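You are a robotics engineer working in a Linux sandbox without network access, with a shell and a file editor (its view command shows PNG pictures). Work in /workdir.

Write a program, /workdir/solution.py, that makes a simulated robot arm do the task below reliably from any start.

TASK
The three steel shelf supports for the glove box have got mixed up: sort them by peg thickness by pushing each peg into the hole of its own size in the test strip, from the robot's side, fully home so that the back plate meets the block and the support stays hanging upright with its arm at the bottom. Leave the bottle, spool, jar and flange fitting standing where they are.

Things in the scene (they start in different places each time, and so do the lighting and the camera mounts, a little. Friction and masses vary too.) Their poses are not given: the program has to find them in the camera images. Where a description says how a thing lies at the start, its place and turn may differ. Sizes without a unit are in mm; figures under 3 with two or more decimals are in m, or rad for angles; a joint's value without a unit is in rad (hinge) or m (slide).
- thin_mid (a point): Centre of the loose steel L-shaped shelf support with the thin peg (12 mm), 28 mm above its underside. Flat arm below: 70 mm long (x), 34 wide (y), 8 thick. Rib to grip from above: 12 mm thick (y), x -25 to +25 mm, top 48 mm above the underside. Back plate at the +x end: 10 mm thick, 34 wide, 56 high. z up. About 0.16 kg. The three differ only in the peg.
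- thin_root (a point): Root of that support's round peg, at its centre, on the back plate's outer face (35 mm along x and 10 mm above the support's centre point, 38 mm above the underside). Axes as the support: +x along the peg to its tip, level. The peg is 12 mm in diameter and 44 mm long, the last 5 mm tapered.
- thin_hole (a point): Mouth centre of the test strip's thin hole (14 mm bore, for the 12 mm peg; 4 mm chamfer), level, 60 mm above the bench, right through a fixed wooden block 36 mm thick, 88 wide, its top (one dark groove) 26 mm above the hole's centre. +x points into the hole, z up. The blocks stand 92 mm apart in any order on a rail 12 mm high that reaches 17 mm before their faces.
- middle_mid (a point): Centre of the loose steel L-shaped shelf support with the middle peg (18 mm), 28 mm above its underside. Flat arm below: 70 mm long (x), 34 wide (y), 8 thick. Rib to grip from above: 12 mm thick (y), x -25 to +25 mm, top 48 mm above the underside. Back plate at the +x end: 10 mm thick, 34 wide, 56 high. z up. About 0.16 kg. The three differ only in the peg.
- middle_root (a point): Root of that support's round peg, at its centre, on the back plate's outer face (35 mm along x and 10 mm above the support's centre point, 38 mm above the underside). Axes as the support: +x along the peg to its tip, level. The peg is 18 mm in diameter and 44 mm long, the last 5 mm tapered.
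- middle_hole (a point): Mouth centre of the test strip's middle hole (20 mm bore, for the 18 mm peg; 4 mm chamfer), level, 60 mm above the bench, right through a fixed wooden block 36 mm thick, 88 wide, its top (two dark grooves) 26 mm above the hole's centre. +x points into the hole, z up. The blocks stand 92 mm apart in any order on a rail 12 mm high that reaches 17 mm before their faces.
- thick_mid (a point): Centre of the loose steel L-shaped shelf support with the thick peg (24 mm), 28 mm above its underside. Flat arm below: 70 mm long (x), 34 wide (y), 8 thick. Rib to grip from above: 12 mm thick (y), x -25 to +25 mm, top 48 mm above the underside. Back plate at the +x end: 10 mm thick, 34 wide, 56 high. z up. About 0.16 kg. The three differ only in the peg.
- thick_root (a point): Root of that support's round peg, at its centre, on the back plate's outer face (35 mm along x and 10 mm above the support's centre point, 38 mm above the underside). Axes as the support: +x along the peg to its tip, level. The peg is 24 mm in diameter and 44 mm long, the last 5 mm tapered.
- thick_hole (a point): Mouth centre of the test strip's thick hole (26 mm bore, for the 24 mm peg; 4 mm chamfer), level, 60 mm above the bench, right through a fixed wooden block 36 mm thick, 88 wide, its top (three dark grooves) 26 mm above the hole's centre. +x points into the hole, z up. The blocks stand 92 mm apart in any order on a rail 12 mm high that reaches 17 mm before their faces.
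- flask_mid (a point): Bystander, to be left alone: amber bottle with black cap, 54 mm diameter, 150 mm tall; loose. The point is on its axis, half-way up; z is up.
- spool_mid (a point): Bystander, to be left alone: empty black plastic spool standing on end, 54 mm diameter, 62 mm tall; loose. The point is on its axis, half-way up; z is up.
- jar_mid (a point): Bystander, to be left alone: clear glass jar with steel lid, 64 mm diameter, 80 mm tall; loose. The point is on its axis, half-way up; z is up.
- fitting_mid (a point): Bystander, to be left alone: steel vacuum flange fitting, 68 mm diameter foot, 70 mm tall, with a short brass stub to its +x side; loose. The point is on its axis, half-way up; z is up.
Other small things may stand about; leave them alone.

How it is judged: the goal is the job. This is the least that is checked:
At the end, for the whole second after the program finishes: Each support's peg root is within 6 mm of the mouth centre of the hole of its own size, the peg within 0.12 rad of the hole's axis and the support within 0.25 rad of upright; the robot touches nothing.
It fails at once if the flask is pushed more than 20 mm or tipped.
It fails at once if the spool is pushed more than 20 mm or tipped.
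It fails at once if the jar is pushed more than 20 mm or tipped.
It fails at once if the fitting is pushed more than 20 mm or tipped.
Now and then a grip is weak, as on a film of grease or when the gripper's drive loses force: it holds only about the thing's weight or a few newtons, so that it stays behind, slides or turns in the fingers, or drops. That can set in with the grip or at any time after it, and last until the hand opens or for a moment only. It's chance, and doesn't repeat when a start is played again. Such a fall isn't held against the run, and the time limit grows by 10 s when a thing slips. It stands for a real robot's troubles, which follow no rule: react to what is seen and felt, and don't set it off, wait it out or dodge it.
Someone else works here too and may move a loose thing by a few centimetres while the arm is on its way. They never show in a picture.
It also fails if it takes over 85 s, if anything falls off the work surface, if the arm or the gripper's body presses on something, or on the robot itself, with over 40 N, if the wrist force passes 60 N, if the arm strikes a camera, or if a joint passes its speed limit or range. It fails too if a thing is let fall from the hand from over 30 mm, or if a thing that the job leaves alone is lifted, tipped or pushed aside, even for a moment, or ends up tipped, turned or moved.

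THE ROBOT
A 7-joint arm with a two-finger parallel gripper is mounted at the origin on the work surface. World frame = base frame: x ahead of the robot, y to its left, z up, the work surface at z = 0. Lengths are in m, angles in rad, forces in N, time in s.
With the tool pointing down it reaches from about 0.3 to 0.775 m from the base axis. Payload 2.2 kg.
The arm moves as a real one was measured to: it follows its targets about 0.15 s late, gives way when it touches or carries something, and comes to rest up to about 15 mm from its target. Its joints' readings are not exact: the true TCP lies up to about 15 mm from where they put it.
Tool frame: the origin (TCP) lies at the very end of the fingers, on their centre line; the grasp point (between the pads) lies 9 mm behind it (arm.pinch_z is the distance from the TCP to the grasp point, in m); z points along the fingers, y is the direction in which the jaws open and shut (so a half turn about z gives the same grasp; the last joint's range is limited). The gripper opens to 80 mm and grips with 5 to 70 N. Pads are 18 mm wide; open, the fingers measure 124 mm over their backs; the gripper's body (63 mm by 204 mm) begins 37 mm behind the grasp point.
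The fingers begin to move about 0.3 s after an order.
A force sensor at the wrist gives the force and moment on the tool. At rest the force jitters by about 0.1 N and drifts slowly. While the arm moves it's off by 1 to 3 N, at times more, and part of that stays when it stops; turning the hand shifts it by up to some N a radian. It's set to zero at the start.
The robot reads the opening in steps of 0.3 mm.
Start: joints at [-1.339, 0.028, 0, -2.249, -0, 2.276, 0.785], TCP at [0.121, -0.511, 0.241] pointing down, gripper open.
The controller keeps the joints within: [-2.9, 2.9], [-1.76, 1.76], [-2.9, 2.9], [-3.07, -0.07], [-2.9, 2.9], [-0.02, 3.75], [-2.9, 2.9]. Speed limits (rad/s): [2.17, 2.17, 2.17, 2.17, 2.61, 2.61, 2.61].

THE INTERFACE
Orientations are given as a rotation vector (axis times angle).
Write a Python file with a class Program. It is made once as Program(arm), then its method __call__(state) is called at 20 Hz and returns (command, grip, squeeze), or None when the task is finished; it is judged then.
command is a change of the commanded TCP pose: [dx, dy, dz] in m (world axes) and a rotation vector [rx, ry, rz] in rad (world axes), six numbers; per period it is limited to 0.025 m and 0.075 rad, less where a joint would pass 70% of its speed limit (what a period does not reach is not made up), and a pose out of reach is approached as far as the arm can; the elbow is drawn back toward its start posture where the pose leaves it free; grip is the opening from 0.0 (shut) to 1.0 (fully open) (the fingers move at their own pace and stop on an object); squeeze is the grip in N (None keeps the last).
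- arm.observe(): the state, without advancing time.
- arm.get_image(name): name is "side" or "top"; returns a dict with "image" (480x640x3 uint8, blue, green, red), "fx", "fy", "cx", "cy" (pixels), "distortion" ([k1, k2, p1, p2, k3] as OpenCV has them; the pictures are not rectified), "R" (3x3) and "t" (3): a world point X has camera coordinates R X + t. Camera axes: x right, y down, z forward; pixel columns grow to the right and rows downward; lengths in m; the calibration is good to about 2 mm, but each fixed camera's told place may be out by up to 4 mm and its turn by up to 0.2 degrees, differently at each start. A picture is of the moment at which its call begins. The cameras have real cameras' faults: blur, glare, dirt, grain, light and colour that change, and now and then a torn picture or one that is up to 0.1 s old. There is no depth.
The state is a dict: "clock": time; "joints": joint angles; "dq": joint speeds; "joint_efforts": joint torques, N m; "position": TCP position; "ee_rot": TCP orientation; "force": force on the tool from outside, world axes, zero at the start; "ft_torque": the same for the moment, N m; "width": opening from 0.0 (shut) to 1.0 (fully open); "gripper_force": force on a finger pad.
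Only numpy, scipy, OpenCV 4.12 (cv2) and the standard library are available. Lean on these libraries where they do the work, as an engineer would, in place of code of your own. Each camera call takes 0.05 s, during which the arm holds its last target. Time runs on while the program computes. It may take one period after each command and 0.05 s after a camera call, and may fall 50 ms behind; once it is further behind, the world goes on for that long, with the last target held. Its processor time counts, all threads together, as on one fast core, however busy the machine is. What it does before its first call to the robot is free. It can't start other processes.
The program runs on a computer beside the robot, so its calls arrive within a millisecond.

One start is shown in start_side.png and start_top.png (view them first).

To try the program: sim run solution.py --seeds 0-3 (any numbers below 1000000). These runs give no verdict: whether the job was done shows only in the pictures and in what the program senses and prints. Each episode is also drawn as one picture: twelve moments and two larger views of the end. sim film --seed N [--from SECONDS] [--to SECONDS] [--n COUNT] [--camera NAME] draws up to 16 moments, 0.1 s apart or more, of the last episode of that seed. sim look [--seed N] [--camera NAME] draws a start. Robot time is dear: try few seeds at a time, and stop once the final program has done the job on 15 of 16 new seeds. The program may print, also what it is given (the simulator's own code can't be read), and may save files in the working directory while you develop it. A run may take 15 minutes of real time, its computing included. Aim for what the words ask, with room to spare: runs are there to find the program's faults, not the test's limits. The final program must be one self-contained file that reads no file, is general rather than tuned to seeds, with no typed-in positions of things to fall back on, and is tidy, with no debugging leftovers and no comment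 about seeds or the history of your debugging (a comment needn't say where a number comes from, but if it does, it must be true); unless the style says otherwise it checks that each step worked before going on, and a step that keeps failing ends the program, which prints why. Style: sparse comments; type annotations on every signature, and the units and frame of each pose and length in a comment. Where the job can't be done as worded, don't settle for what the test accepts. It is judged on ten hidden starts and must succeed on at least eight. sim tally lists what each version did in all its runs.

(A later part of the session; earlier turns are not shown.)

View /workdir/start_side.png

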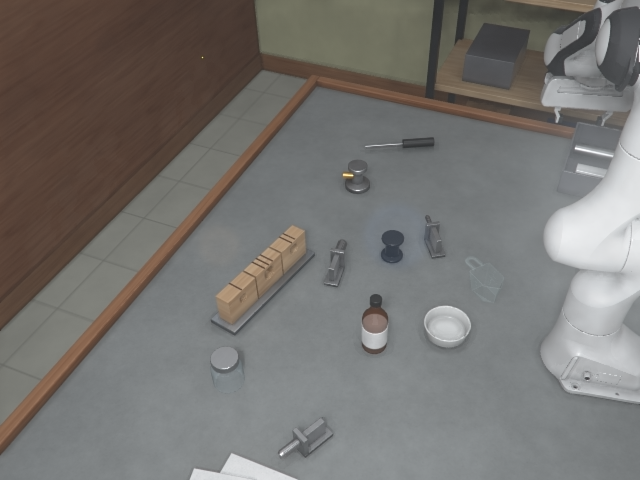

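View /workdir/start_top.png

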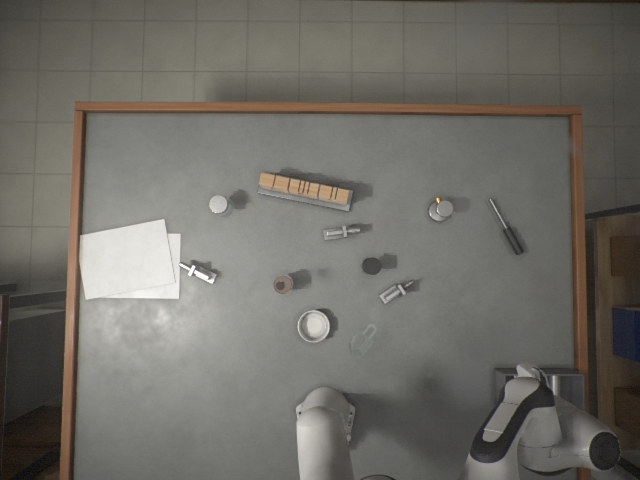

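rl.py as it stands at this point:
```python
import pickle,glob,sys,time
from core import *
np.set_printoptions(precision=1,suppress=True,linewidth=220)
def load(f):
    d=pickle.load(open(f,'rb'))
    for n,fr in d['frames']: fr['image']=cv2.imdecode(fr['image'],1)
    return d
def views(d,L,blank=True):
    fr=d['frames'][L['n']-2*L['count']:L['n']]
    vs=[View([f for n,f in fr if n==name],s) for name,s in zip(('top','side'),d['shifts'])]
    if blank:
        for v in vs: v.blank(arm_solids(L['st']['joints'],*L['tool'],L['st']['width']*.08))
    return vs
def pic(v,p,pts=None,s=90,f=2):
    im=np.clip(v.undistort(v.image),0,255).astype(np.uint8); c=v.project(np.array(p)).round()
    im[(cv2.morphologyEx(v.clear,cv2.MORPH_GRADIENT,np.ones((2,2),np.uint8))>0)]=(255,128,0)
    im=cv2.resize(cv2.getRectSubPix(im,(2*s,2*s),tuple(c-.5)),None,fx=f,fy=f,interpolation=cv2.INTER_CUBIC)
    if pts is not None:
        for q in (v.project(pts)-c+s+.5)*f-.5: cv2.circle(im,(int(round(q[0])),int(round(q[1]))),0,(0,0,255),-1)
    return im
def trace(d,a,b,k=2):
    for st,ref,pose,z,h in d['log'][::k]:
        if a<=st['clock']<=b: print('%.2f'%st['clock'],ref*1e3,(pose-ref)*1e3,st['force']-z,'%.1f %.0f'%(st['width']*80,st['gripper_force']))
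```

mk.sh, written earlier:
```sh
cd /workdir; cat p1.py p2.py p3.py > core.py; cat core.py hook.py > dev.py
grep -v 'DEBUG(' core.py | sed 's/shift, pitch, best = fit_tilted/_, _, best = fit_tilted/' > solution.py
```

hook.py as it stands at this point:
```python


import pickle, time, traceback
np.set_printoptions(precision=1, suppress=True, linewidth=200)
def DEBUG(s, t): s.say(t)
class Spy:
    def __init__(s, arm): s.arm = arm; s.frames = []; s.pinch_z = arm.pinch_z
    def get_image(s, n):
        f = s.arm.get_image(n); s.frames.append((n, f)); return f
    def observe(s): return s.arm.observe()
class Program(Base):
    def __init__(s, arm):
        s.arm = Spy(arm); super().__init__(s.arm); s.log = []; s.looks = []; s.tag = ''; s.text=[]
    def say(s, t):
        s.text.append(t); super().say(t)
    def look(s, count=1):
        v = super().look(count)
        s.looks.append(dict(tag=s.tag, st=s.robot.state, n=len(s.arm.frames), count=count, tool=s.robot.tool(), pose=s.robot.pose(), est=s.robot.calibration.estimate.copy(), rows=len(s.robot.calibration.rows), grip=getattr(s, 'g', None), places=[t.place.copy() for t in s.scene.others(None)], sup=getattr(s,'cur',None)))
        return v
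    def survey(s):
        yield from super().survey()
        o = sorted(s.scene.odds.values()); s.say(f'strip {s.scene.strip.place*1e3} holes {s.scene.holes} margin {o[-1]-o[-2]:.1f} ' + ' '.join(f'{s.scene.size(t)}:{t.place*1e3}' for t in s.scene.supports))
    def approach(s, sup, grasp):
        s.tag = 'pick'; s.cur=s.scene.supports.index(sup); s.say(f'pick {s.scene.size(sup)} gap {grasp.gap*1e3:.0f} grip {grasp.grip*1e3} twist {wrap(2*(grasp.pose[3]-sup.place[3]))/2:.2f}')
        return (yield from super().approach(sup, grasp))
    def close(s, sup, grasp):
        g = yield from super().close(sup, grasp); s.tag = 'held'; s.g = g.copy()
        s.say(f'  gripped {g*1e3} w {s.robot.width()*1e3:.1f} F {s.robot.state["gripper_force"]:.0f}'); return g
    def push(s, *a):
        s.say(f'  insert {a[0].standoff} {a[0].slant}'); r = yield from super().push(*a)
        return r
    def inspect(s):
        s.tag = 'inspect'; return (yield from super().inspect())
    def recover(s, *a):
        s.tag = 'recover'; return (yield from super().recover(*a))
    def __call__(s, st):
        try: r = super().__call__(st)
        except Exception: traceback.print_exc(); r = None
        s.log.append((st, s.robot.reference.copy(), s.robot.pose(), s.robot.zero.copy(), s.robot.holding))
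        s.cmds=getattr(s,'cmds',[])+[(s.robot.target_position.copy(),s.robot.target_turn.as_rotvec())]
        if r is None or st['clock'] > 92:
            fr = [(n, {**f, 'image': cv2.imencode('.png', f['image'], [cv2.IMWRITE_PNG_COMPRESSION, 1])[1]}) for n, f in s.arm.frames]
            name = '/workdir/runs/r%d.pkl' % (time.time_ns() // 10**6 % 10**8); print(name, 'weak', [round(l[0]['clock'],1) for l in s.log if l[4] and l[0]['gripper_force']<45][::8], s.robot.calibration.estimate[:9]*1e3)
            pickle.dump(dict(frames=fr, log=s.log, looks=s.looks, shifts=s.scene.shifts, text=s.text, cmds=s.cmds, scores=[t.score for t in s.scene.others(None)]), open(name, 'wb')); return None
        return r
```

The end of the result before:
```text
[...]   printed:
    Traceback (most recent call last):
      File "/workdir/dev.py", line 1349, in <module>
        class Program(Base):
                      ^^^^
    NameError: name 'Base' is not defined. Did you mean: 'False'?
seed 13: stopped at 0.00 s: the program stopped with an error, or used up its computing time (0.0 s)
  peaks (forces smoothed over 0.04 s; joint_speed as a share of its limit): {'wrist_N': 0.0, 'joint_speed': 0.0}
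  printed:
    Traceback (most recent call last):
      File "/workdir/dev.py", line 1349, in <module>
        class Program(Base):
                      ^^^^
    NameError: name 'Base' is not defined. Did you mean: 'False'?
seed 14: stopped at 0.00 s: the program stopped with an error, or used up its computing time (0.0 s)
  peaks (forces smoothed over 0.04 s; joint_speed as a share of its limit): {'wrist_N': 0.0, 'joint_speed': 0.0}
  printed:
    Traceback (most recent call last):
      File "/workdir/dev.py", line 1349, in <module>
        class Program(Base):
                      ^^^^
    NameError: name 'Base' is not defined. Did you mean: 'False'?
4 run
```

```bash
cd /workdir && sed -i 's/^def DEBUG(s, t): s.say(t)/def DEBUG(s, t): s.say(t)\nBase = Program/' hook.py && sh mk.sh && python3 -c "import dev, solution" && python3 -m pyflakes solution.py 2>&1 | head; sim run dev.py --seeds 11-14 | grep -v drawn
```

```text
seed 11: ran (67.03 s, 6.72 s of it while the program computed)
  peaks (forces smoothed over 0.04 s; joint_speed as a share of its limit): {'wrist_N': 16.2, 'joint_speed': 0.71}
  printed:
      0.2 s: strip [ 556.5   84.     0.  -188.9] holes (1, 2, 0) margin 1.9 2:[424.  -72.    0.  695.4] 1:[ 396.   360.     0.  1912.6] 0:[ 455.5 -375.5    0.  3404.3]
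      0.2 s: pick 2 gap 12 grip [  0.  34. 260.   0.] twist 0.00
      9.2 s:   gripped [  0.1  32.9 271.    0. ] w 11.4 F 60
     11.6 s:   held 0.35 level 0.34 -1.4 best 0.32 [-3.  0.  3.] 0.00
     13.6 s:   insert 0.005 0.0
     16.0 s:   reached 46.7 off [-0.2 -0.8  0.6] give [-0.1 -0.5  2. ] F [-14.7   1.6   4.8]
     17.5 s: the thick support is home
     17.5 s: pick 1 gap 19 grip [ 7. 29.  0.  0.] twist 0.00
     24.0 s:   gripped [ 6.6 28.4  8.8  0. ] w 11.4 F 60
     28.4 s:   held 0.16 level 0.24 -6.8 best 0.35 [-1.5  0.  -6. ] 0.30
     28.4 s: the middle support: it has shifted in the fingers
     32.4 s:   found [ 444.5   12.4    0.  6081.4] 0.40 was 0.39; hung 10.0 0.10
     32.4 s: pick 1 gap 15 grip [   7.   29. -130.    0.] twist 0.00
     37.9 s:   gripped [   9.7   26.4 -130.8    0. ] w 11.4 F 60
     39.8 s:   held 0.41 level 0.42 0.4 best 0.41 [ 0.   0.  -1.5] 0.00
     42.2 s:   insert 0.01 0.0
     44.6 s:   reached 44.2 off [-0.  -0.1 -0.4] give [-0.  -0.   4.1] F [-13.4   2.3   8.8]
     46.1 s: the middle support is home
     46.1 s: pick 0 gap 3 grip [   0.    34.  -260.  3141.6] twist 0.00
     52.3 s:   gripped [  -1.6   34.9 -272.1 3141.6] w 11.4 F 60
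     57.0 s:   held 0.27 level 0.29 -5.0 best 0.32 [ 0.  0. -6.] 0.10
     59.7 s:   insert 0.006 -0.18
     61.2 s:   reached 3.4 off [-0.2 -1.8 -0.3] give [0.  0.1 0.6] F [-12.5   2.6   3.3]
     62.1 s: the thin support: the peg does not go in
     64.5 s:   found [ 491.1  205.6    0.  5920.5] 0.40 was 0.38; hung 37.0 0.06
     64.5 s: giving up: there is no room to bring the thin support home without touching something else
    /workdir/runs/r22621751.pkl weak [24.0, 24.4, 24.8, 25.3, 25.7, 26.1, 26.5, 26.9, 27.3, 27.7, 28.1] [ 2.9  5.9  4.3 -2.6  1.4 -1.3 -0.1  0.3 -1. ]
seed 12: ran (47.15 s, 3.7 s of it while the program computed)
  peaks (forces smoothed over 0.04 s; joint_speed as a share of its limit): {'wrist_N': 16.77, 'joint_speed': 0.63}
  printed:
      0.2 s: strip [ 676.9   58.7    0.  -127. ] holes (0, 2, 1) margin 3.5 0:[ 478.5 -291.5    0.   361.8] 1:[ 477.   292.     0.  5416.9] 2:[ 455.    24.5    0.  6112.3]
      0.2 s: pick 0 gap 21 grip [ 7. 29.  0.  0.] twist 0.00
      8.2 s:   gripped [ 6.8 28.6  6.2  0. ] w 11.4 F 60
     11.1 s:   held 0.40 level 0.40 1.0 best 0.40 [0. 0. 3.] 0.00
     13.0 s:   insert 0.01 0.0
     15.4 s:   reached 44.7 off [-0.3 -2.  -1.1] give [0.  0.1 1.8] F [-14.7   2.    5.1]
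     16.9 s: the thin support is home
     16.9 s: pick 1 gap 25 grip [ 7. 29.  0.  0.] twist 0.00
     21.9 s:   gripped [ 7.8 27.4 -5.1  0. ] w 11.4 F 60
     24.7 s:   held 0.37 level 0.38 1.6 best 0.37 [1.5 0.  0. ] 0.00
     26.2 s:   insert 0.01 0.0
     28.6 s:   reached 43.2 off [-0.3 -2.  -0.5] give [-0.  -0.3  2.1] F [-15.    0.8   5.6]
     30.1 s: the middle support is home
     30.1 s: pick 2 gap 21 grip [ -7.  34. 130.   0.] twist -0.45
     35.4 s:   gripped [ -5.2  32.1 138.    0. ] w 11.4 F 60
     37.8 s:   held 0.36 level 0.36 -0.8 best 0.34 [0. 0. 0.] 0.00
     39.3 s:   insert 0.01 0.0
     41.7 s:   reached 44.2 off [-0.3 -2.4  0.9] give [-0.  -0.3  2.7] F [-15.1   1.1   5. ]
     43.2 s: the thick support is home
     45.2 s:   the thin support out 4.0 score 0.52 was 0.39
     45.2 s:   the middle support out 2.0 score 0.42 was 0.38
     45.2 s:   the thick support out 3.0 score 0.46 was 0.34
     45.2 s: all three supports hang in their holes
    /workdir/runs/r22571140.pkl weak [] [4.2 9.1 4.  0.7 2.4 0.2 0.2 1.  0.9]
seed 13: ran (52.29 s, 3.84 s of it while the program computed)
  peaks (forces smoothed over 0.04 s; joint_speed as a share of its limit): {'wrist_N': 16.71, 'joint_speed': 0.5}; upsets: ['thin_support was moved 32 mm at 3.4 s']
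  printed:
      0.2 s: strip [673.1  21.8   0.  -94. ] holes (0, 1, 2) margin 0.2 1:[ 471.  222.    0. 2678.] 0:[ 500.5    2.5    0.  3675.2] 2:[ 382.5 -337.5    0.   150.9]
      0.2 s: pick 0 gap 18 grip [   7.    34.     0.  3141.6] twist 0.00
      4.7 s: something has been moved
      8.9 s:   gripped [   5.9   26.6    8.2 3141.6] w 11.4 F 60
     12.5 s:   held 0.36 level 0.36 -1.4 best 0.35 [-1.5  0.   0. ] 0.00
     14.5 s:   insert 0.01 0.0
     17.1 s:   reached 46.5 off [-0.2 -1.6  0.3] give [-0.  -0.4  2.5] F [-14.6   0.8   5.9]
     18.6 s: the thin support is home
     18.6 s: pick 1 gap 18 grip [ 7. 34.  0.  0.] twist 0.00
     23.6 s:   gripped [ 5.3 32.   2.1  0. ] w 11.4 F 60
     27.9 s:   held 0.28 level 0.29 -0.2 best 0.27 [-1.5  0.   0. ] 0.00
     29.9 s:   insert 0.01 0.0
     32.3 s:   reached 46.2 off [-0.1 -1.4  1.3] give [-0.1 -1.1  3.3] F [-15.1   0.1   6. ]
     33.8 s: the middle support is home
     33.8 s: pick 2 gap 19 grip [ 7. 29.  0.  0.] twist 0.00
     39.1 s:   gripped [ 8.7 27.  -4.   0. ] w 11.4 F 60
     42.5 s:   held 0.34 level 0.34 0.4 best 0.33 [-1.5  0.   0. ] 0.00
     44.0 s:   insert 0.01 0.0
     46.6 s:   reached 52.9 off [-0.2 -2.2 -0.5] give [0.  0.  3.5] F [-14.3   0.9   5.1]
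     48.1 s: the thick support is home
     50.3 s:   the middle support out 3.0 score 0.47 was 0.43
     50.3 s:   the thin support out 3.0 score 0.48 was 0.38
     50.3 s:   the thick support out 3.0 score 0.29 was 0.35
     50.3 s: all three supports hang in their holes
    /workdir/runs/r22598407.pkl weak [] [ 4.7  5.7  0.8  0.6 -1.3 -1.  -0.2 -1.4  1.8]
seed 14: ran (79.72 s, 7.07 s of it while the program computed)
  peaks (forces smoothed over 0.04 s; joint_speed as a share of its limit): {'wrist_N': 17.23, 'joint_speed': 0.7}
  printed:
      0.2 s: strip [655.7  57.3   0.  145.9] holes (2, 0, 1) margin 2.8 2:[ 571.   374.     0.  2325.3] 1:[ 463.   -91.     0.  4168.8] 0:[ 453.5 -201.5    0.  3997.9]
      0.2 s: pick 0 gap 13 grip [   7.   34. -130.    0.] twist 0.15
      8.1 s:   gripped [   7.5   33.7 -142.1    0. ] w 11.4 F 60
     12.0 s:   held 0.40 level 0.40 -0.8 best 0.41 [-3.   0.   1.5] -0.10
     14.0 s:   insert 0.01 0.0
     16.6 s:   reached 45.1 off [ 0.2 -1.  -0.4] give [-0.   0.   2.9] F [-14.7  -2.1   5.4]
     18.0 s: the thin support is home
     18.0 s: pick 1 gap 18 grip [  -7.    34.     0.  3141.6] twist 0.00
     23.6 s:   gripped [  -7.9   31.8    1.4 3141.6] w 11.4 F 60
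     27.5 s:   held 0.24 level 0.27 -5.0 best 0.28 [-1.5  0.  -4.5] 0.10
     29.5 s:   insert 0.01 0.0
     31.2 s:   reached 2.4 off [ 0.1 -0.4 -1.4] give [ 0.  -0.   1.3] F [-12.9  -1.9   4.3]
     32.2 s: the middle support: the peg does not go in
     34.7 s:   found [550.1 135.1   0.  160.9] 0.45 was 0.35; hung 9.0 0.18
     34.7 s: pick 1 gap 18 grip [  -7.    29.     0.  3141.6] twist 0.00
     39.1 s:   gripped [  -5.9   28.5    1.1 3141.6] w 11.4 F 60
     40.5 s:   held 0.35 level 0.35 -0.2 best 0.34 [ 0.  0. -3.] 0.00
     42.8 s:   insert 0.01 0.0
     44.3 s:   reached 0.6 off [ 0.1 -0.4 -2.7] give [ 0.  -0.   0.5] F [-12.6  -1.9   2.8]
     45.3 s: the middle support: the peg does not go in
     47.9 s:   found [553.  135.5   0.  150.9] 0.47 was 0.35; hung 3.0 0.16
     47.9 s: pick 1 gap 18 grip [  -7.    34.     0.  3141.6] twist 0.00
     52.4 s:   gripped [  -5.3   33.1   -0.6 3141.6] w 11.4 F 60
     53.8 s:   held 0.28 level 0.28 0.4 best 0.28 [-3.   0.  -1.5] -0.10
     55.9 s:   insert 0.01 0.0
     58.3 s:   reached 42.9 off [ 0.1 -0.6  0.4] give [ 0.  -0.1  2.5] F [-14.1  -2.3   5.7]
     59.7 s: the middle support is home
     59.7 s: pick 2 gap 19 grip [ 7. 29.  0.  0.] twist 0.00
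     65.5 s:   gripped [ 7.4 29.9  1.9  0. ] w 11.4 F 60
     69.3 s:   held 0.42 level 0.41 -2.6 best 0.41 [-3.  0.  0.] 0.00
     71.4 s:   insert 0.01 0.0
     73.9 s:   reached 45.8 off [ 0.1 -0.6 -0.2] give [ 0.1 -0.6  2.3] F [-15.2  -2.8   5. ]
     75.3 s: the thick support is home
     77.2 s:   the thick support out 2.0 score 0.34 was 0.40
     77.2 s:   the middle support out 3.0 score 0.41 was 0.35
     77.2 s:   the thin support out 4.0 score 0.40 was 0.32
     77.2 s: all three supports hang in their holes
    /workdir/runs/r22640496.pkl weak [23.6, 41.9] [ 2.4 10.7  5.9  1.7  2.3  0.4 -0.2 -1.2  0.5]
4 run
```

```bash
cd /workdir && cat v1.py; python3 v1.py runs/r22621751.pkl runs/r22640496.pkl; python3 -c "
from rl import *
d=load('runs/r22640496.pkl');trace(d,22.5,26,2);print();trace(d,29.5,31.5,2);print();trace(d,39,45,2)
d=load('runs/r22621751.pkl');print();trace(d,52,62,4)"
```

View /workdir/pics/a.png

```text
from rl import *
rows=[]
for f in sys.argv[1:]:
    d=load(f);row=[]
    for L in d['looks']:
        if L['tag']=='held':
            v=views(d,L)[1];pl=place_of(L['pose'],L['grip'])
            im=pic(v,to_world(pl,np.array([.01,0,.03])),None,62,3); c=v.project(to_world(pl,np.array([.01,0,.03]))).round()
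            for q in (v.project(to_world(pl,v.edges(support_model,pl[:3],turn(pl[3]))[0]))-c+62.5)*3-.5: cv2.circle(im,(int(round(q[0])),int(round(q[1]))),1,(0,0,255),-1)
            cv2.putText(im,'%.1f'%L['st']['clock'],(5,20),0,.7,(0,255,255),2);row.append(im)
    row+=[row[0]*0]*5
    rows.append(np.hstack(row[:5]))
cv2.imwrite('pics/a.png',np.vstack(rows))
22.58 [ 466.9  -85.4   34.  1007.2    0. ] [ 1.8 -0.3 -2.5  0.8  1.5] [0.  0.1 0.6] 43.9 0
22.68 [ 466.9  -85.4   34.  1007.2    0. ] [ 2.  -0.4 -2.4  0.4  1.4] [0.2 0.2 0.6] 43.9 0
22.78 [ 466.9  -85.4   34.  1007.2    0. ] [ 2.2 -0.5 -2.3  0.   1.3] [0.1 0.1 0.5] 43.9 0
22.88 [ 466.9  -85.4   34.  1007.2    0. ] [ 2.4 -0.5 -2.2 -0.1  1.2] [-0.   0.1  0.6] 43.9 0
22.98 [ 466.9  -85.4   34.  1007.2    0. ] [ 2.4 -0.5 -2.2 -0.1  1.2] [-0.   0.2  0.6] 43.9 0
23.08 [ 466.9  -85.4   34.  1007.2    0. ] [ 2.4 -0.5 -2.2 -0.1  1.3] [0.  0.2 0.7] 42.0 0
23.18 [ 466.9  -85.4   34.  1007.2    0. ] [ 2.4 -0.5 -2.2 -0.1  1.3] [0.1 0.1 0.6] 33.1 0
23.28 [ 466.9  -85.4   34.  1007.2    0. ] [ 2.4 -0.6 -2.2 -0.1  1.4] [0.  0.1 0.6] 23.5 0
23.38 [ 466.9  -85.4   34.  1007.2    0. ] [ 2.4 -0.6 -2.2 -0.   1.4] [-0.9  0.4  0.6] 13.7 0
23.48 [ 466.9  -85.4   34.  1007.2    0. ] [ 2.5 -0.6 -2.2 -0.   1.4] [-0.1  0.2 -0.1] 11.4 60
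23.58 [ 466.9  -85.4   34.  1007.2    0. ] [ 2.5 -0.5 -2.2 -0.   1.4] [-0.6 -0.3  0.7] 11.4 60
23.68 [ 466.9  -85.4   38.1 1007.2    0. ] [ 2.5 -0.6 -6.3  0.   1.4] [ 0.1 -0.  -0. ] 11.8 34
23.78 [ 466.9  -85.4   47.7 1007.2    0. ] [  2.5  -0.6 -15.9   0.    1.5] [ 0.6 -0.1 -0.5] 11.8 33
23.88 [ 466.9  -85.4   62.9 1007.2    0. ] [  1.3  -0.3 -30.5   0.    1.7] [-0.2 -0.1 -1.2] 11.8 33
23.98 [ 466.9  -85.4   82.1 1007.2    0. ] [  1.1  -0.3 -45.1   0.    1. ] [-0.6 -0.1 -2.8] 11.4 60
24.08 [ 466.9  -85.4  101.3 1007.2    0. ] [  2.4  -0.7 -52.7  -0.    1.8] [ 0.5  0.  -3. ] 11.4 60
24.18 [ 466.9  -85.4  119.2 1007.2    0. ] [  4.4  -1.2 -51.6  -0.1   2.9] [ 0.   0.5 -2.5] 11.4 60
24.28 [ 466.9  -85.4  131.6 1007.2    0. ] [  5.   -1.5 -41.4  -0.2   3.7] [ 0.2  0.2 -1.4] 11.4 60
24.38 [ 466.9  -85.4  138.4 1007.2    0. ] [  3.8  -1.5 -26.8  -0.4   3.4] [-0.4  0.6 -0.6] 11.4 60
24.48 [ 466.9  -85.4  139.8 1007.2    0. ] [  1.5  -1.2 -12.   -0.5   1.9] [-0.1  0.8 -0.4] 11.4 60
24.58 [ 467.3  -85.3  139.8 1015.1    0. ] [-1.2 -0.9 -3.1 -8.5 -0.1] [-0.2  0.2 -0.7] 11.4 60
24.68 [ 469.5  -85.   139.8 1054.7    0.1] [ -5.   -0.9  -0.9 -48.1  -1.1] [-0.4 -0.1 -1. ] 11.4 60
24.78 [ 473.5  -84.3  139.8 1126.     0.1] [ -10.    -1.3   -2.  -119.1   -0.2] [-0.3 -0.  -1.9] 11.4 60
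24.88 [ 479.2  -83.4  139.8 1228.9    0.3] [ -15.9   -1.4   -2.7 -203.5    0.5] [-0.2 -0.  -1.5] 11.4 60
24.98 [ 486.2  -82.2  139.8 1355.6    0.4] [ -21.    -1.7   -2.6 -273.3    0.3] [ 0.   0.6 -1.8] 11.4 60
25.08 [ 493.2  -81.1  139.8 1482.3    0.6] [ -22.7   -1.9   -1.6 -308.4    0.4] [ 0.7  0.6 -2.2] 11.4 60
25.18 [ 500.2  -79.9  139.8 1608.9    0.7] [ -22.2   -1.6   -0.9 -320.2    1. ] [ 0.2 -0.  -1.6] 11.4 60
25.28 [ 507.2  -78.8  139.8 1735.6    0.9] [ -21.2   -1.    -1.2 -323.2    1.4] [ 0.7  0.4 -2.3] 11.4 60
25.38 [ 514.2  -77.6  139.8 1862.3    1.1] [ -20.4   -0.4   -2.1 -323.6    0.7] [-0.3 -1.  -2.9] 11.4 60
25.48 [ 520.9  -75.1  139.8 1989.     1.2] [ -19.6   -1.5   -2.9 -323.4   -1. ] [ 0.8 -0.8 -2.2] 11.4 60
25.58 [ 526.3  -67.   139.8 2115.7    1.3] [ -17.7   -8.2   -3.2 -321.    -3.1] [-0.7 -0.5 -2.2] 11.4 60
25.68 [ 530.4  -53.4  139.8 2242.3    1.4] [ -14.8  -19.6   -3.3 -318.9   -3.3] [-0.1 -0.2 -1.2] 11.4 60
25.78 [ 533.2  -34.3  139.8 2369.     1.4] [ -11.3  -32.6   -3.4 -320.5   -2.6] [-0.4 -0.7 -1.7] 11.4 60
25.88 [ 535.   -11.1  139.8 2495.7    1.4] [  -8.1  -43.3   -3.4 -322.7   -1.9] [ 0.1 -1.4 -1.4] 11.4 60
25.98 [ 536.9   12.2  139.8 2622.4    1.4] [  -7.1  -48.2   -3.6 -324.1   -2.2] [ 0.  -0.6 -2.7] 11.4 60

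29.51 [ 547.6  134.4   53.8 3287.5    1.4] [ 1.5 -0.4 -0.9  8.3 -0.5] [-0.  -0.   0.1] 11.4 60
29.61 [ 549.7  134.7   53.8 3287.5    1.4] [-0.7 -0.8 -0.9  7.6 -0.6] [-0.1  0.   0.1] 11.4 60
29.71 [ 551.9  135.    53.8 3287.5    1.4] [-3.  -1.3 -1.2  4.3 -1.3] [0.1 0.2 0. ] 11.4 60
29.81 [ 554.1  135.3   53.8 3287.5    1.4] [-5.2 -1.8 -1.3  0.  -1.7] [0.  0.2 0.1] 11.4 60
29.91 [ 556.3  135.7   53.8 3287.5    1.4] [-7.4 -2.  -1.3 -3.9 -2. ] [-0.1 -0.2 -0.2] 11.4 60
30.01 [ 558.4  136.    53.8 3287.5    1.4] [-8.7 -2.  -0.7 -6.9 -0.5] [-0.4  0.1 -0.5] 11.4 60
30.11 [ 560.6  136.3   53.8 3287.5    1.4] [-8.8 -1.7 -0.  -9.3  2.5] [-0.3  0.1 -0. ] 11.4 60
30.21 [ 562.8  136.6   53.8 3287.5    1.4] [-8.7 -1.4  0.2 -9.4  5.3] [-0.2  0.   0.2] 11.4 60
30.31 [ 565.   136.9   53.8 3287.5    1.4] [-8.5 -1.2 -0.2 -7.9  7.2] [-0.3  0.  -0. ] 11.4 60
30.41 [ 567.1  137.2   53.9 3287.5    1.4] [-8.6 -1.3 -1.  -5.8  6.5] [-3.4 -0.6  2.2] 11.4 60
30.51 [ 569.3  137.6   53.9 3287.5    1.4] [-10.8  -1.9  -1.9  -3.9  -1.6] [-3.3 -0.7  1. ] 11.4 60
30.61 [ 571.5  137.9   53.9 3287.5    1.4] [-13.   -2.2  -2.2  -3.1  -7.7] [-5.  -1.   1.5] 11.4 60
30.71 [ 573.7  138.2   54.  3287.5    1.4] [-15.1  -2.6  -2.1  -3.  -12.7] [-6.4 -1.3  2.1] 11.4 60
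30.81 [ 575.8  138.5   54.1 3287.5    1.4] [-17.2  -2.9  -2.   -3.2 -17.4] [-8.1 -1.3  2.5] 11.4 60
30.91 [ 577.8  138.8   54.3 3287.5    1.4] [-19.1  -3.2  -2.2  -3.5 -22.1] [-9.8 -1.4  3.2] 11.4 60
31.01 [ 579.1  139.    54.7 3287.5    1.4] [-20.3  -3.4  -2.5  -3.9 -26.9] [-11.5  -1.6   3.9] 11.4 60
31.11 [ 579.6  139.1   55.1 3287.5    1.4] [-20.9  -3.5  -2.8  -4.4 -31.2] [-12.9  -1.9   4.3] 11.4 60
31.21 [ 559.4  135.8   52.7 3287.5    1.4] [ -0.6  -0.2  -0.1  -5.1 -34.3] [-13.4  -1.8   4.3] 11.4 60
31.31 [ 557.4  135.6   53.3 3287.5    1.4] [  0.8  -0.2  -1.2  -5.3 -35.3] [-0.8  0.3 -0.2] 11.4 60
31.41 [ 553.5  135.2   53.8 3287.5    1.4] [  4.8   0.2  -2.7  -5.  -26.2] [-3.2 -0.2  0.9] 11.4 60

39.02 [ 543.3  134.1   29.  3297.5    0. ] [ 1.1  0.2 -0.5  7.4  1.1] [ 0.5 -0.6  1.1] 11.4 60
39.12 [ 543.3  134.1   30.4 3297.5    0. ] [ 1.1  0.2 -1.9  7.4  1.1] [ 0.4 -0.5  1. ] 11.4 60
39.23 [ 543.3  134.1   37.4 3297.5    0. ] [ 1.1  0.2 -8.9  7.4  1.1] [ 0.4 -0.5  1.1] 11.4 60
39.33 [ 543.3  134.1   49.9 3297.5    0. ] [  1.1   0.2 -21.4   7.5   1.1] [ 0.8 -0.5  0.3] 11.4 60
39.42 [ 543.3  134.1   68.1 3297.5    0. ] [  1.4   0.2 -38.4   7.5   1.8] [ 0.2 -0.4 -2.5] 11.4 60
39.52 [ 543.3  134.1   87.6 3297.5    0. ] [  2.7   0.5 -51.1   7.5   2.5] [ 0.4 -0.2 -2.4] 11.4 60
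39.62 [ 543.3  134.1  107.2 3297.5    0. ] [  4.8   0.7 -54.6   7.5   1.5] [ 0.9 -0.7 -2.5] 11.4 60
39.73 [ 543.3  134.1  122.6 3297.5    0. ] [  7.    1.  -47.3   7.4   0.4] [ 1.1 -0.3 -1. ] 11.4 60
39.83 [ 543.3  134.1  132.3 3297.5    0. ] [  7.4   0.8 -33.5   7.3  -0.6] [ 1.2 -0.9  0.6] 11.4 60
39.92 [ 543.3  134.1  136.5 3297.5    0. ] [  5.9   0.2 -18.7   6.9   1.1] [ 0.3 -0.   0. ] 11.4 60
40.02 [ 543.3  134.1  136.5 3297.5    0. ] [ 3.5 -0.5 -7.1  5.9  4.1] [ 0.3 -0.1 -0.2] 11.4 60
40.12 [ 546.7  134.4  136.5 3290.8    0.7] [-2.  -1.3 -2.9 11.4  6.1] [ 0.2 -0.6 -0.5] 11.4 60
40.23 [ 548.4  134.5  136.5 3287.5    1.1] [-5.5 -1.8 -3.7 12.   3. ] [-0.3 -0.7 -1.5] 11.4 60
40.33 [ 548.4  134.5  136.5 3287.5    1.1] [-5.9 -1.9 -4.5  7.   1.3] [ 0.4  0.  -1.4] 11.4 60
40.42 [ 548.4  134.5  136.5 3287.5    1.1] [-5.9 -2.3 -4.8  3.5  0.5] [-0.1 -0.1 -0.1] 11.4 60
41.14 [ 548.4  134.5  134.4 3287.5    1.1] [-5.8 -2.2 -2.5  1.6  0.9] [ 0.1 -0.  -0. ] 11.4 60
41.24 [ 548.4  134.5  129.3 3287.5    1.1] [-5.  -1.9  3.1  1.1  2.4] [ 0.  -0.1 -0.3] 11.4 60
41.34 [ 548.4  134.5  121.5 3287.5    1.1] [-3.9 -1.6 11.4  0.7  4. ] [0.3 0.1 0.6] 11.4 60
41.44 [ 548.4  134.5  110.7 3287.5    1.1] [-5.2 -1.9 18.3  0.6 -2.8] [0.1 0.1 0.3] 11.4 60
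41.54 [ 548.4  134.5   99.2 3287.5    1.1] [ -6.4  -2.1  22.3   0.7 -10. ] [-0.4 -0.   0.2] 11.4 60
41.64 [ 548.4  134.5   87.8 3287.5    1.1] [-5.6 -1.7 24.1  1.  -9.9] [-0.4 -0.7  0.2] 11.4 60
41.74 [ 548.4  134.5   76.3 3287.5    1.1] [-4.7 -1.1 23.9  1.4 -8.7] [-0.1  0.1  0.6] 11.4 60
41.84 [ 548.4  134.5   65.6 3287.5    1.1] [-3.8 -0.7 22.2  1.6 -7. ] [0.1 0.3 0.4] 11.8 45
41.94 [ 548.4  134.5   57.7 3287.5    1.1] [-1.6 -0.  18.8  1.6 -2.6] [-0.2 -0.  -0.3] 11.4 60
42.04 [ 548.4  134.5   52.7 3287.5    1.1] [ 0.7  0.7 14.   1.6  0.6] [ 0.1 -0.1 -0.1] 11.4 60
42.14 [ 548.4  134.5   50.5 3287.5    1.1] [1.8 1.  7.7 1.5 0.1] [-0.2 -0.5 -0.4] 11.4 60
42.24 [ 548.4  134.5   50.5 3287.5    1.1] [ 2.1  1.1  1.4  1.5 -1.8] [-0.1 -0.3 -0.5] 11.4 60
42.34 [ 548.4  134.5   50.5 3287.5    1.1] [ 2.1  1.2 -1.6  1.4 -3.5] [ 0.  -0.  -0.6] 11.4 60
42.44 [ 548.4  134.5   50.5 3287.5    1.1] [ 2.6  1.3 -1.7  1.5 -3.1] [0.2 0.  0. ] 11.4 60
42.54 [ 548.4  134.5   50.5 3287.5    1.1] [ 3.   1.4 -1.4  1.4 -2.3] [ 0.2 -0.1  0.1] 11.4 60
42.64 [ 548.4  134.5   50.5 3287.5    1.1] [ 3.   1.4 -1.4  1.4 -2.3] [-0.  -0.2 -0. ] 11.4 60
42.74 [ 548.4  134.5   50.5 3287.5    1.1] [ 3.   1.4 -1.4  1.4 -2.3] [ 0.1 -0.2 -0.1] 11.4 60
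42.84 [ 550.6  134.8   50.5 3287.5    1.1] [ 0.8  1.  -1.4  1.4 -2.3] [ 0.1  0.  -0.1] 11.4 60
42.94 [ 552.8  135.1   50.5 3287.5    1.1] [-1.5  0.5 -1.5  1.1 -2.7] [0.1 0.1 0.1] 11.4 60
43.04 [ 555.   135.5   50.5 3287.5    1.1] [-3.9 -0.4 -1.7  0.5 -3.3] [-0.2 -0.1  0.1] 11.4 60
43.14 [ 557.1  135.8   50.5 3287.5    1.1] [-5.9 -1.2 -1.7 -0.2 -3.2] [-0.2  0.2 -0. ] 11.4 60
43.24 [ 559.3  136.1   50.5 3287.5    1.1] [-7.7 -1.8 -1.5 -0.7 -2.5] [-0.3 -0.3 -0. ] 11.4 60
43.34 [ 561.5  136.4   50.5 3287.5    1.1] [-8.2 -1.8 -0.4 -0.9  0.7] [-0.2 -0.2 -0.3] 11.4 60
43.44 [ 563.7  136.7   50.5 3287.5    1.1] [-8.2 -1.7  0.9 -1.   4.8] [-0.1  0.  -0. ] 11.4 60
43.54 [ 565.8  137.1   50.5 3287.5    1.1] [-8.  -1.5  1.3 -1.1  8. ] [ 0.3 -0.1  0.3] 11.4 60
43.64 [ 568.   137.4   50.5 3287.5    1.1] [-9.8 -1.8  0.4 -1.2  3.3] [-2.3 -0.4  0.7] 11.4 60
43.74 [ 570.2  137.7   50.5 3287.5    1.1] [-11.8  -2.1  -0.9  -1.2  -3. ] [-4.7 -0.5  0.7] 11.4 60
43.84 [ 572.4  138.    50.5 3287.5    1.1] [-13.8  -2.4  -1.7  -1.2  -9.5] [-5.9 -1.   1.2] 11.4 60
43.94 [ 574.6  138.3   50.5 3287.5    1.1] [-15.9  -2.7  -2.1  -1.3 -15.5] [-7.7 -1.   1.5] 11.4 60
44.04 [ 576.6  138.6   50.6 3287.5    1.1] [-17.9  -3.   -2.3  -1.3 -21. ] [-9.4 -1.4  2.1] 11.4 60
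44.14 [ 578.2  138.9   50.7 3287.5    1.1] [-19.3  -3.2  -2.5  -1.4 -26.4] [-10.5  -1.6   2.4] 11.4 60
44.24 [ 579.1  139.    50.9 3287.5    1.1] [-20.2  -3.3  -2.9  -1.4 -31.4] [-12.   -1.7   2.7] 11.4 60
44.34 [ 560.   135.8   47.9 3287.5    1.1] [ -1.   -0.1   0.   -1.5 -35.4] [-12.8  -1.8   2.9] 11.4 60
44.44 [ 559.3  135.8   48.8 3287.5    1.1] [ -0.4  -0.2  -1.2  -1.5 -38. ] [-10.7  -1.4   2.9] 11.4 60
44.54 [ 556.9  135.7   49.9 3287.5    1.1] [  1.4  -0.2  -3.2  -1.4 -34.7] [-1.3  0.   0.4] 11.4 60
44.64 [ 552.9  135.2   50.5 3287.5    1.1] [  5.5   0.4  -4.6  -1.3 -27.1] [-3.6 -0.7  0.8] 11.4 60
44.74 [ 549.8  134.7   50.5 3287.5    1.1] [  8.6   0.9  -5.3  -1.3 -18.7] [-1.9 -0.2  0.2] 11.4 60
44.84 [ 548.4  134.5   50.5 3287.5    1.1] [  9.6   1.   -5.3  -1.2 -11.4] [-0.1  0.1  0. ] 11.4 60
44.94 [ 548.4  134.5   50.5 3287.5    1.1] [ 8.5  0.8 -4.7 -1.2 -8.2] [-0.3  0.5  0.3] 11.4 60

52.12 [ 455.3 -375.3   34.   267.7 -260. ] [  1.8  -0.9   0.9  12.7 -11.6] [ 0.  -0.   0.1] 11.4 60
52.33 [ 455.3 -375.3   35.4  267.7 -260. ] [  1.9  -0.9  -0.5  18.  -12.3] [-0.   0.2  0.7] 11.4 60
52.52 [ 455.3 -375.3   55.2  267.7 -260. ] [  2.4  -0.4 -20.2  25.  -10. ] [ 0.   0.1 -1.4] 11.4 60
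52.73 [ 455.3 -375.3   93.4  267.7 -260. ] [  6.2  -2.2 -49.   20.9  -9.4] [ 0.3 -0.5 -2.5] 11.4 60
52.92 [ 455.3 -375.3  128.8  267.7 -260. ] [ 11.1  -3.7 -45.5  13.6 -16.2] [ 0.5 -0.4 -1.1] 11.4 60
53.12 [ 455.3 -375.3  142.9  267.7 -260. ] [  6.7  -2.1 -17.    5.6 -11.4] [-0.1 -0.3 -0.5] 11.4 60
53.45 [ 456.3 -368.   142.9  283.1 -260.1] [ -2.5  -5.6  -1.9 -18.2   1.2] [-0.3 -0.1 -1. ] 11.4 60
53.65 [ 461.8 -323.7  142.9  375.3 -261. ] [  -7.7  -46.5   -3.4 -106.5    4.2] [-0.1 -1.8 -0.2] 11.4 60
53.85 [ 471.2 -247.6  142.9  534.3 -262.6] [  -8.7  -83.4   -8.4 -200.5   11. ] [-0.8 -0.7 -1.8] 11.4 60
54.05 [ 481.  -169.   142.9  698.3 -264.2] [  -5.5  -82.7   -8.1 -215.4   10.5] [ 1.6  0.2 -1.2] 11.4 60
54.25 [ 490.8  -90.3  142.9  862.3 -265.8] [  -7.1  -79.3   -5.2 -215.2    7.6] [-0.5  0.5 -0.1] 11.4 60
54.45 [ 500.6  -11.7  142.9 1026.4 -267.4] [  -9.3  -80.6   -3.7 -215.6    6.2] [0.4 2.  0.2] 11.8 10
54.65 [ 510.3   66.9  142.9 1190.4 -268.9] [ -11.2  -80.1   -1.9 -218.2    1.1] [ 1.2 -1.2  0.5] 11.4 60
54.85 [ 520.1  145.5  142.9 1354.4 -270.5] [ -16.5  -80.8    2.7 -206.    -2.4] [ 0.1  0.3 -1.4] 11.4 60
55.05 [ 525.7  204.   142.9 1541.3 -271.7] [ -12.3  -62.6    5.2 -207.2   -6.3] [ 0.5 -0.3 -1.1] 11.4 60
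55.25 [ 522.5  221.2  142.9 1774.9 -272.1] [  -5.2  -14.5    1.6 -267.1   -8. ] [ 0.6  2.3 -1.6] 11.4 60
55.45 [ 515.   217.3  142.9 2032.4 -272.1] [  -0.6    9.    -3.8 -311.    -6.1] [ 0.2  0.5 -1.4] 11.4 60
55.65 [ 507.4  213.5  142.9 2289.9 -272.1] [   1.1    6.8   -4.7 -318.7   -7.5] [ 1.1  0.2 -0.7] 11.4 60
55.85 [ 499.8  209.6  142.9 2547.4 -272.1] [   1.     5.7   -3.1 -319.8   -8.8] [ 0.1  0.3 -1. ] 11.4 60
56.05 [ 494.6  207.   142.9 2724.4 -272.1] [  -0.7    2.8   -2.9 -243.5  -11.6] [ 0.7 -0.5 -0.5] 11.4 60
56.25 [ 493.2  206.3  142.9 2772.7 -272.1] [  -2.8    1.9   -2.9 -102.2  -11.2] [-0.2  0.4 -0.4] 11.4 60
56.45 [ 493.2  206.3  142.9 2772.7 -272.1] [ -2.6   1.6  -3.6 -27.6  -6.5] [ 0.1  0.1 -0.7] 11.4 60
56.65 [ 493.2  206.3  142.9 2772.7 -272.1] [-0.4  0.6 -3.4 -8.3 -1.9] [ 0.2  0.3 -0.9] 11.4 60
56.85 [ 493.2  206.3  142.9 2772.7 -272.1] [ 1.6  0.3 -2.3  2.7  0.3] [ 0.1 -0.  -0.9] 11.4 60
57.57 [ 493.2  206.3  141.6 2772.7 -272.1] [ 2.5 -0.5 -1.2  8.3  3.9] [-0.   0.2 -0. ] 11.4 60
57.77 [ 493.2  206.3  133.9 2772.7 -272.1] [ 2.9 -1.7  5.9  7.6  5.9] [-0.   0.2 -0.2] 11.4 60
57.97 [ 493.2  206.3  120.5 2772.7 -272.1] [-0.1 -2.2 15.6  2.  -0.9] [ 0.8 -0.  -0.3] 11.4 60
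58.17 [ 493.2  206.3  106.8 2772.7 -272.1] [-3.4 -2.2 18.  -0.5 -6.6] [-0.   0.7  0. ] 11.4 60
58.37 [ 493.2  206.3   93.  2772.7 -272.1] [-2.6 -1.3 15.3 -1.1 -5.8] [ 0.4  0.3 -0.2] 11.4 60
58.57 [ 493.2  206.3   79.3 2772.7 -272.1] [-1.5 -0.6 13.9 -0.9 -3.7] [ 0.3 -0.1 -0.5] 11.4 60
58.77 [ 493.2  206.3   65.9 2772.7 -272.1] [-0.9 -0.1 14.  -0.3  0.3] [ 0.4  0.  -0. ] 11.4 60
58.97 [ 493.2  206.3   58.2 2772.7 -272.1] [ 0.7 -0.  10.8  0.1  7.8] [ 0.3  0.4 -0.2] 11.4 60
59.17 [ 493.2  206.3   56.9 2772.7 -272.1] [0.6 0.  4.1 0.3 4.7] [-0.1  0.4 -0.1] 11.4 60
59.37 [ 493.2  206.3   56.9 2772.7 -272.1] [0.8 0.4 1.2 0.5 2.1] [ 0.1  0.  -0.1] 11.4 60
59.57 [ 493.2  206.3   56.9 2772.7 -272.1] [0.9 0.4 0.9 0.4 2.3] [-0.   0.3 -0.1] 11.4 60
59.77 [ 495.3  205.5   56.9 2772.7 -272.1] [-1.3  1.   0.4  0.2  2. ] [ 0.  -0.   0.1] 11.4 60
59.97 [ 499.4  203.9   56.9 2772.7 -272.1] [-6.   1.2 -1.8  2.7  0.1] [ 0.  -0.2 -0.1] 11.4 60
60.17 [ 503.5  202.3   56.9 2772.7 -272.1] [-6.6 -0.6 -2.6  1.9  2.9] [-0.2 -0.1 -0.2] 11.4 60
60.37 [ 507.6  200.7   56.9 2772.7 -272.1] [-6.9  0.9 -1.1 -0.5  3.4] [-1.6 -0.1  0. ] 11.4 60
60.57 [ 511.8  199.7   56.9 2772.7 -272.1] [-10.8   1.9  -0.6  -2.6  -5.3] [-4.4  0.8  1.1] 11.4 60
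60.77 [ 516.1  198.8   56.9 2772.7 -272.1] [-14.9   2.6  -0.2  -3.3 -13.3] [-7.2  1.6  1.5] 11.4 60
60.97 [ 520.   198.    57.1 2772.7 -272.1] [-18.5   3.1  -0.7  -4.3 -21.1] [-10.1   2.3   2.2] 11.4 60
61.17 [ 521.9  197.7   57.5 2772.7 -272.1] [-20.2   3.4  -1.   -5.6 -28.6] [-12.5   2.6   3.3] 11.4 60
61.37 [ 500.4  203.1   56.8 2772.7 -272.1] [  0.6  -1.5  -0.5  -7.7 -33. ] [-1.8  0.3  0.6] 11.4 60
61.57 [ 493.7  206.1   56.9 2772.7 -272.1] [  7.6  -1.4  -3.  -10.9 -20.6] [-0.7  0.  -0.1] 11.4 60
61.77 [ 493.2  206.3   56.9 2772.7 -272.1] [  5.3   2.7  -3.6  -6.3 -15.6] [-0.4  0.3  0.1] 11.4 60
61.97 [ 493.2  206.3   56.9 2772.7 -272.1] [  3.5   2.7  -2.4  -5.7 -13.2] [ 0.4 -0.1 -0. ] 11.4 60
```

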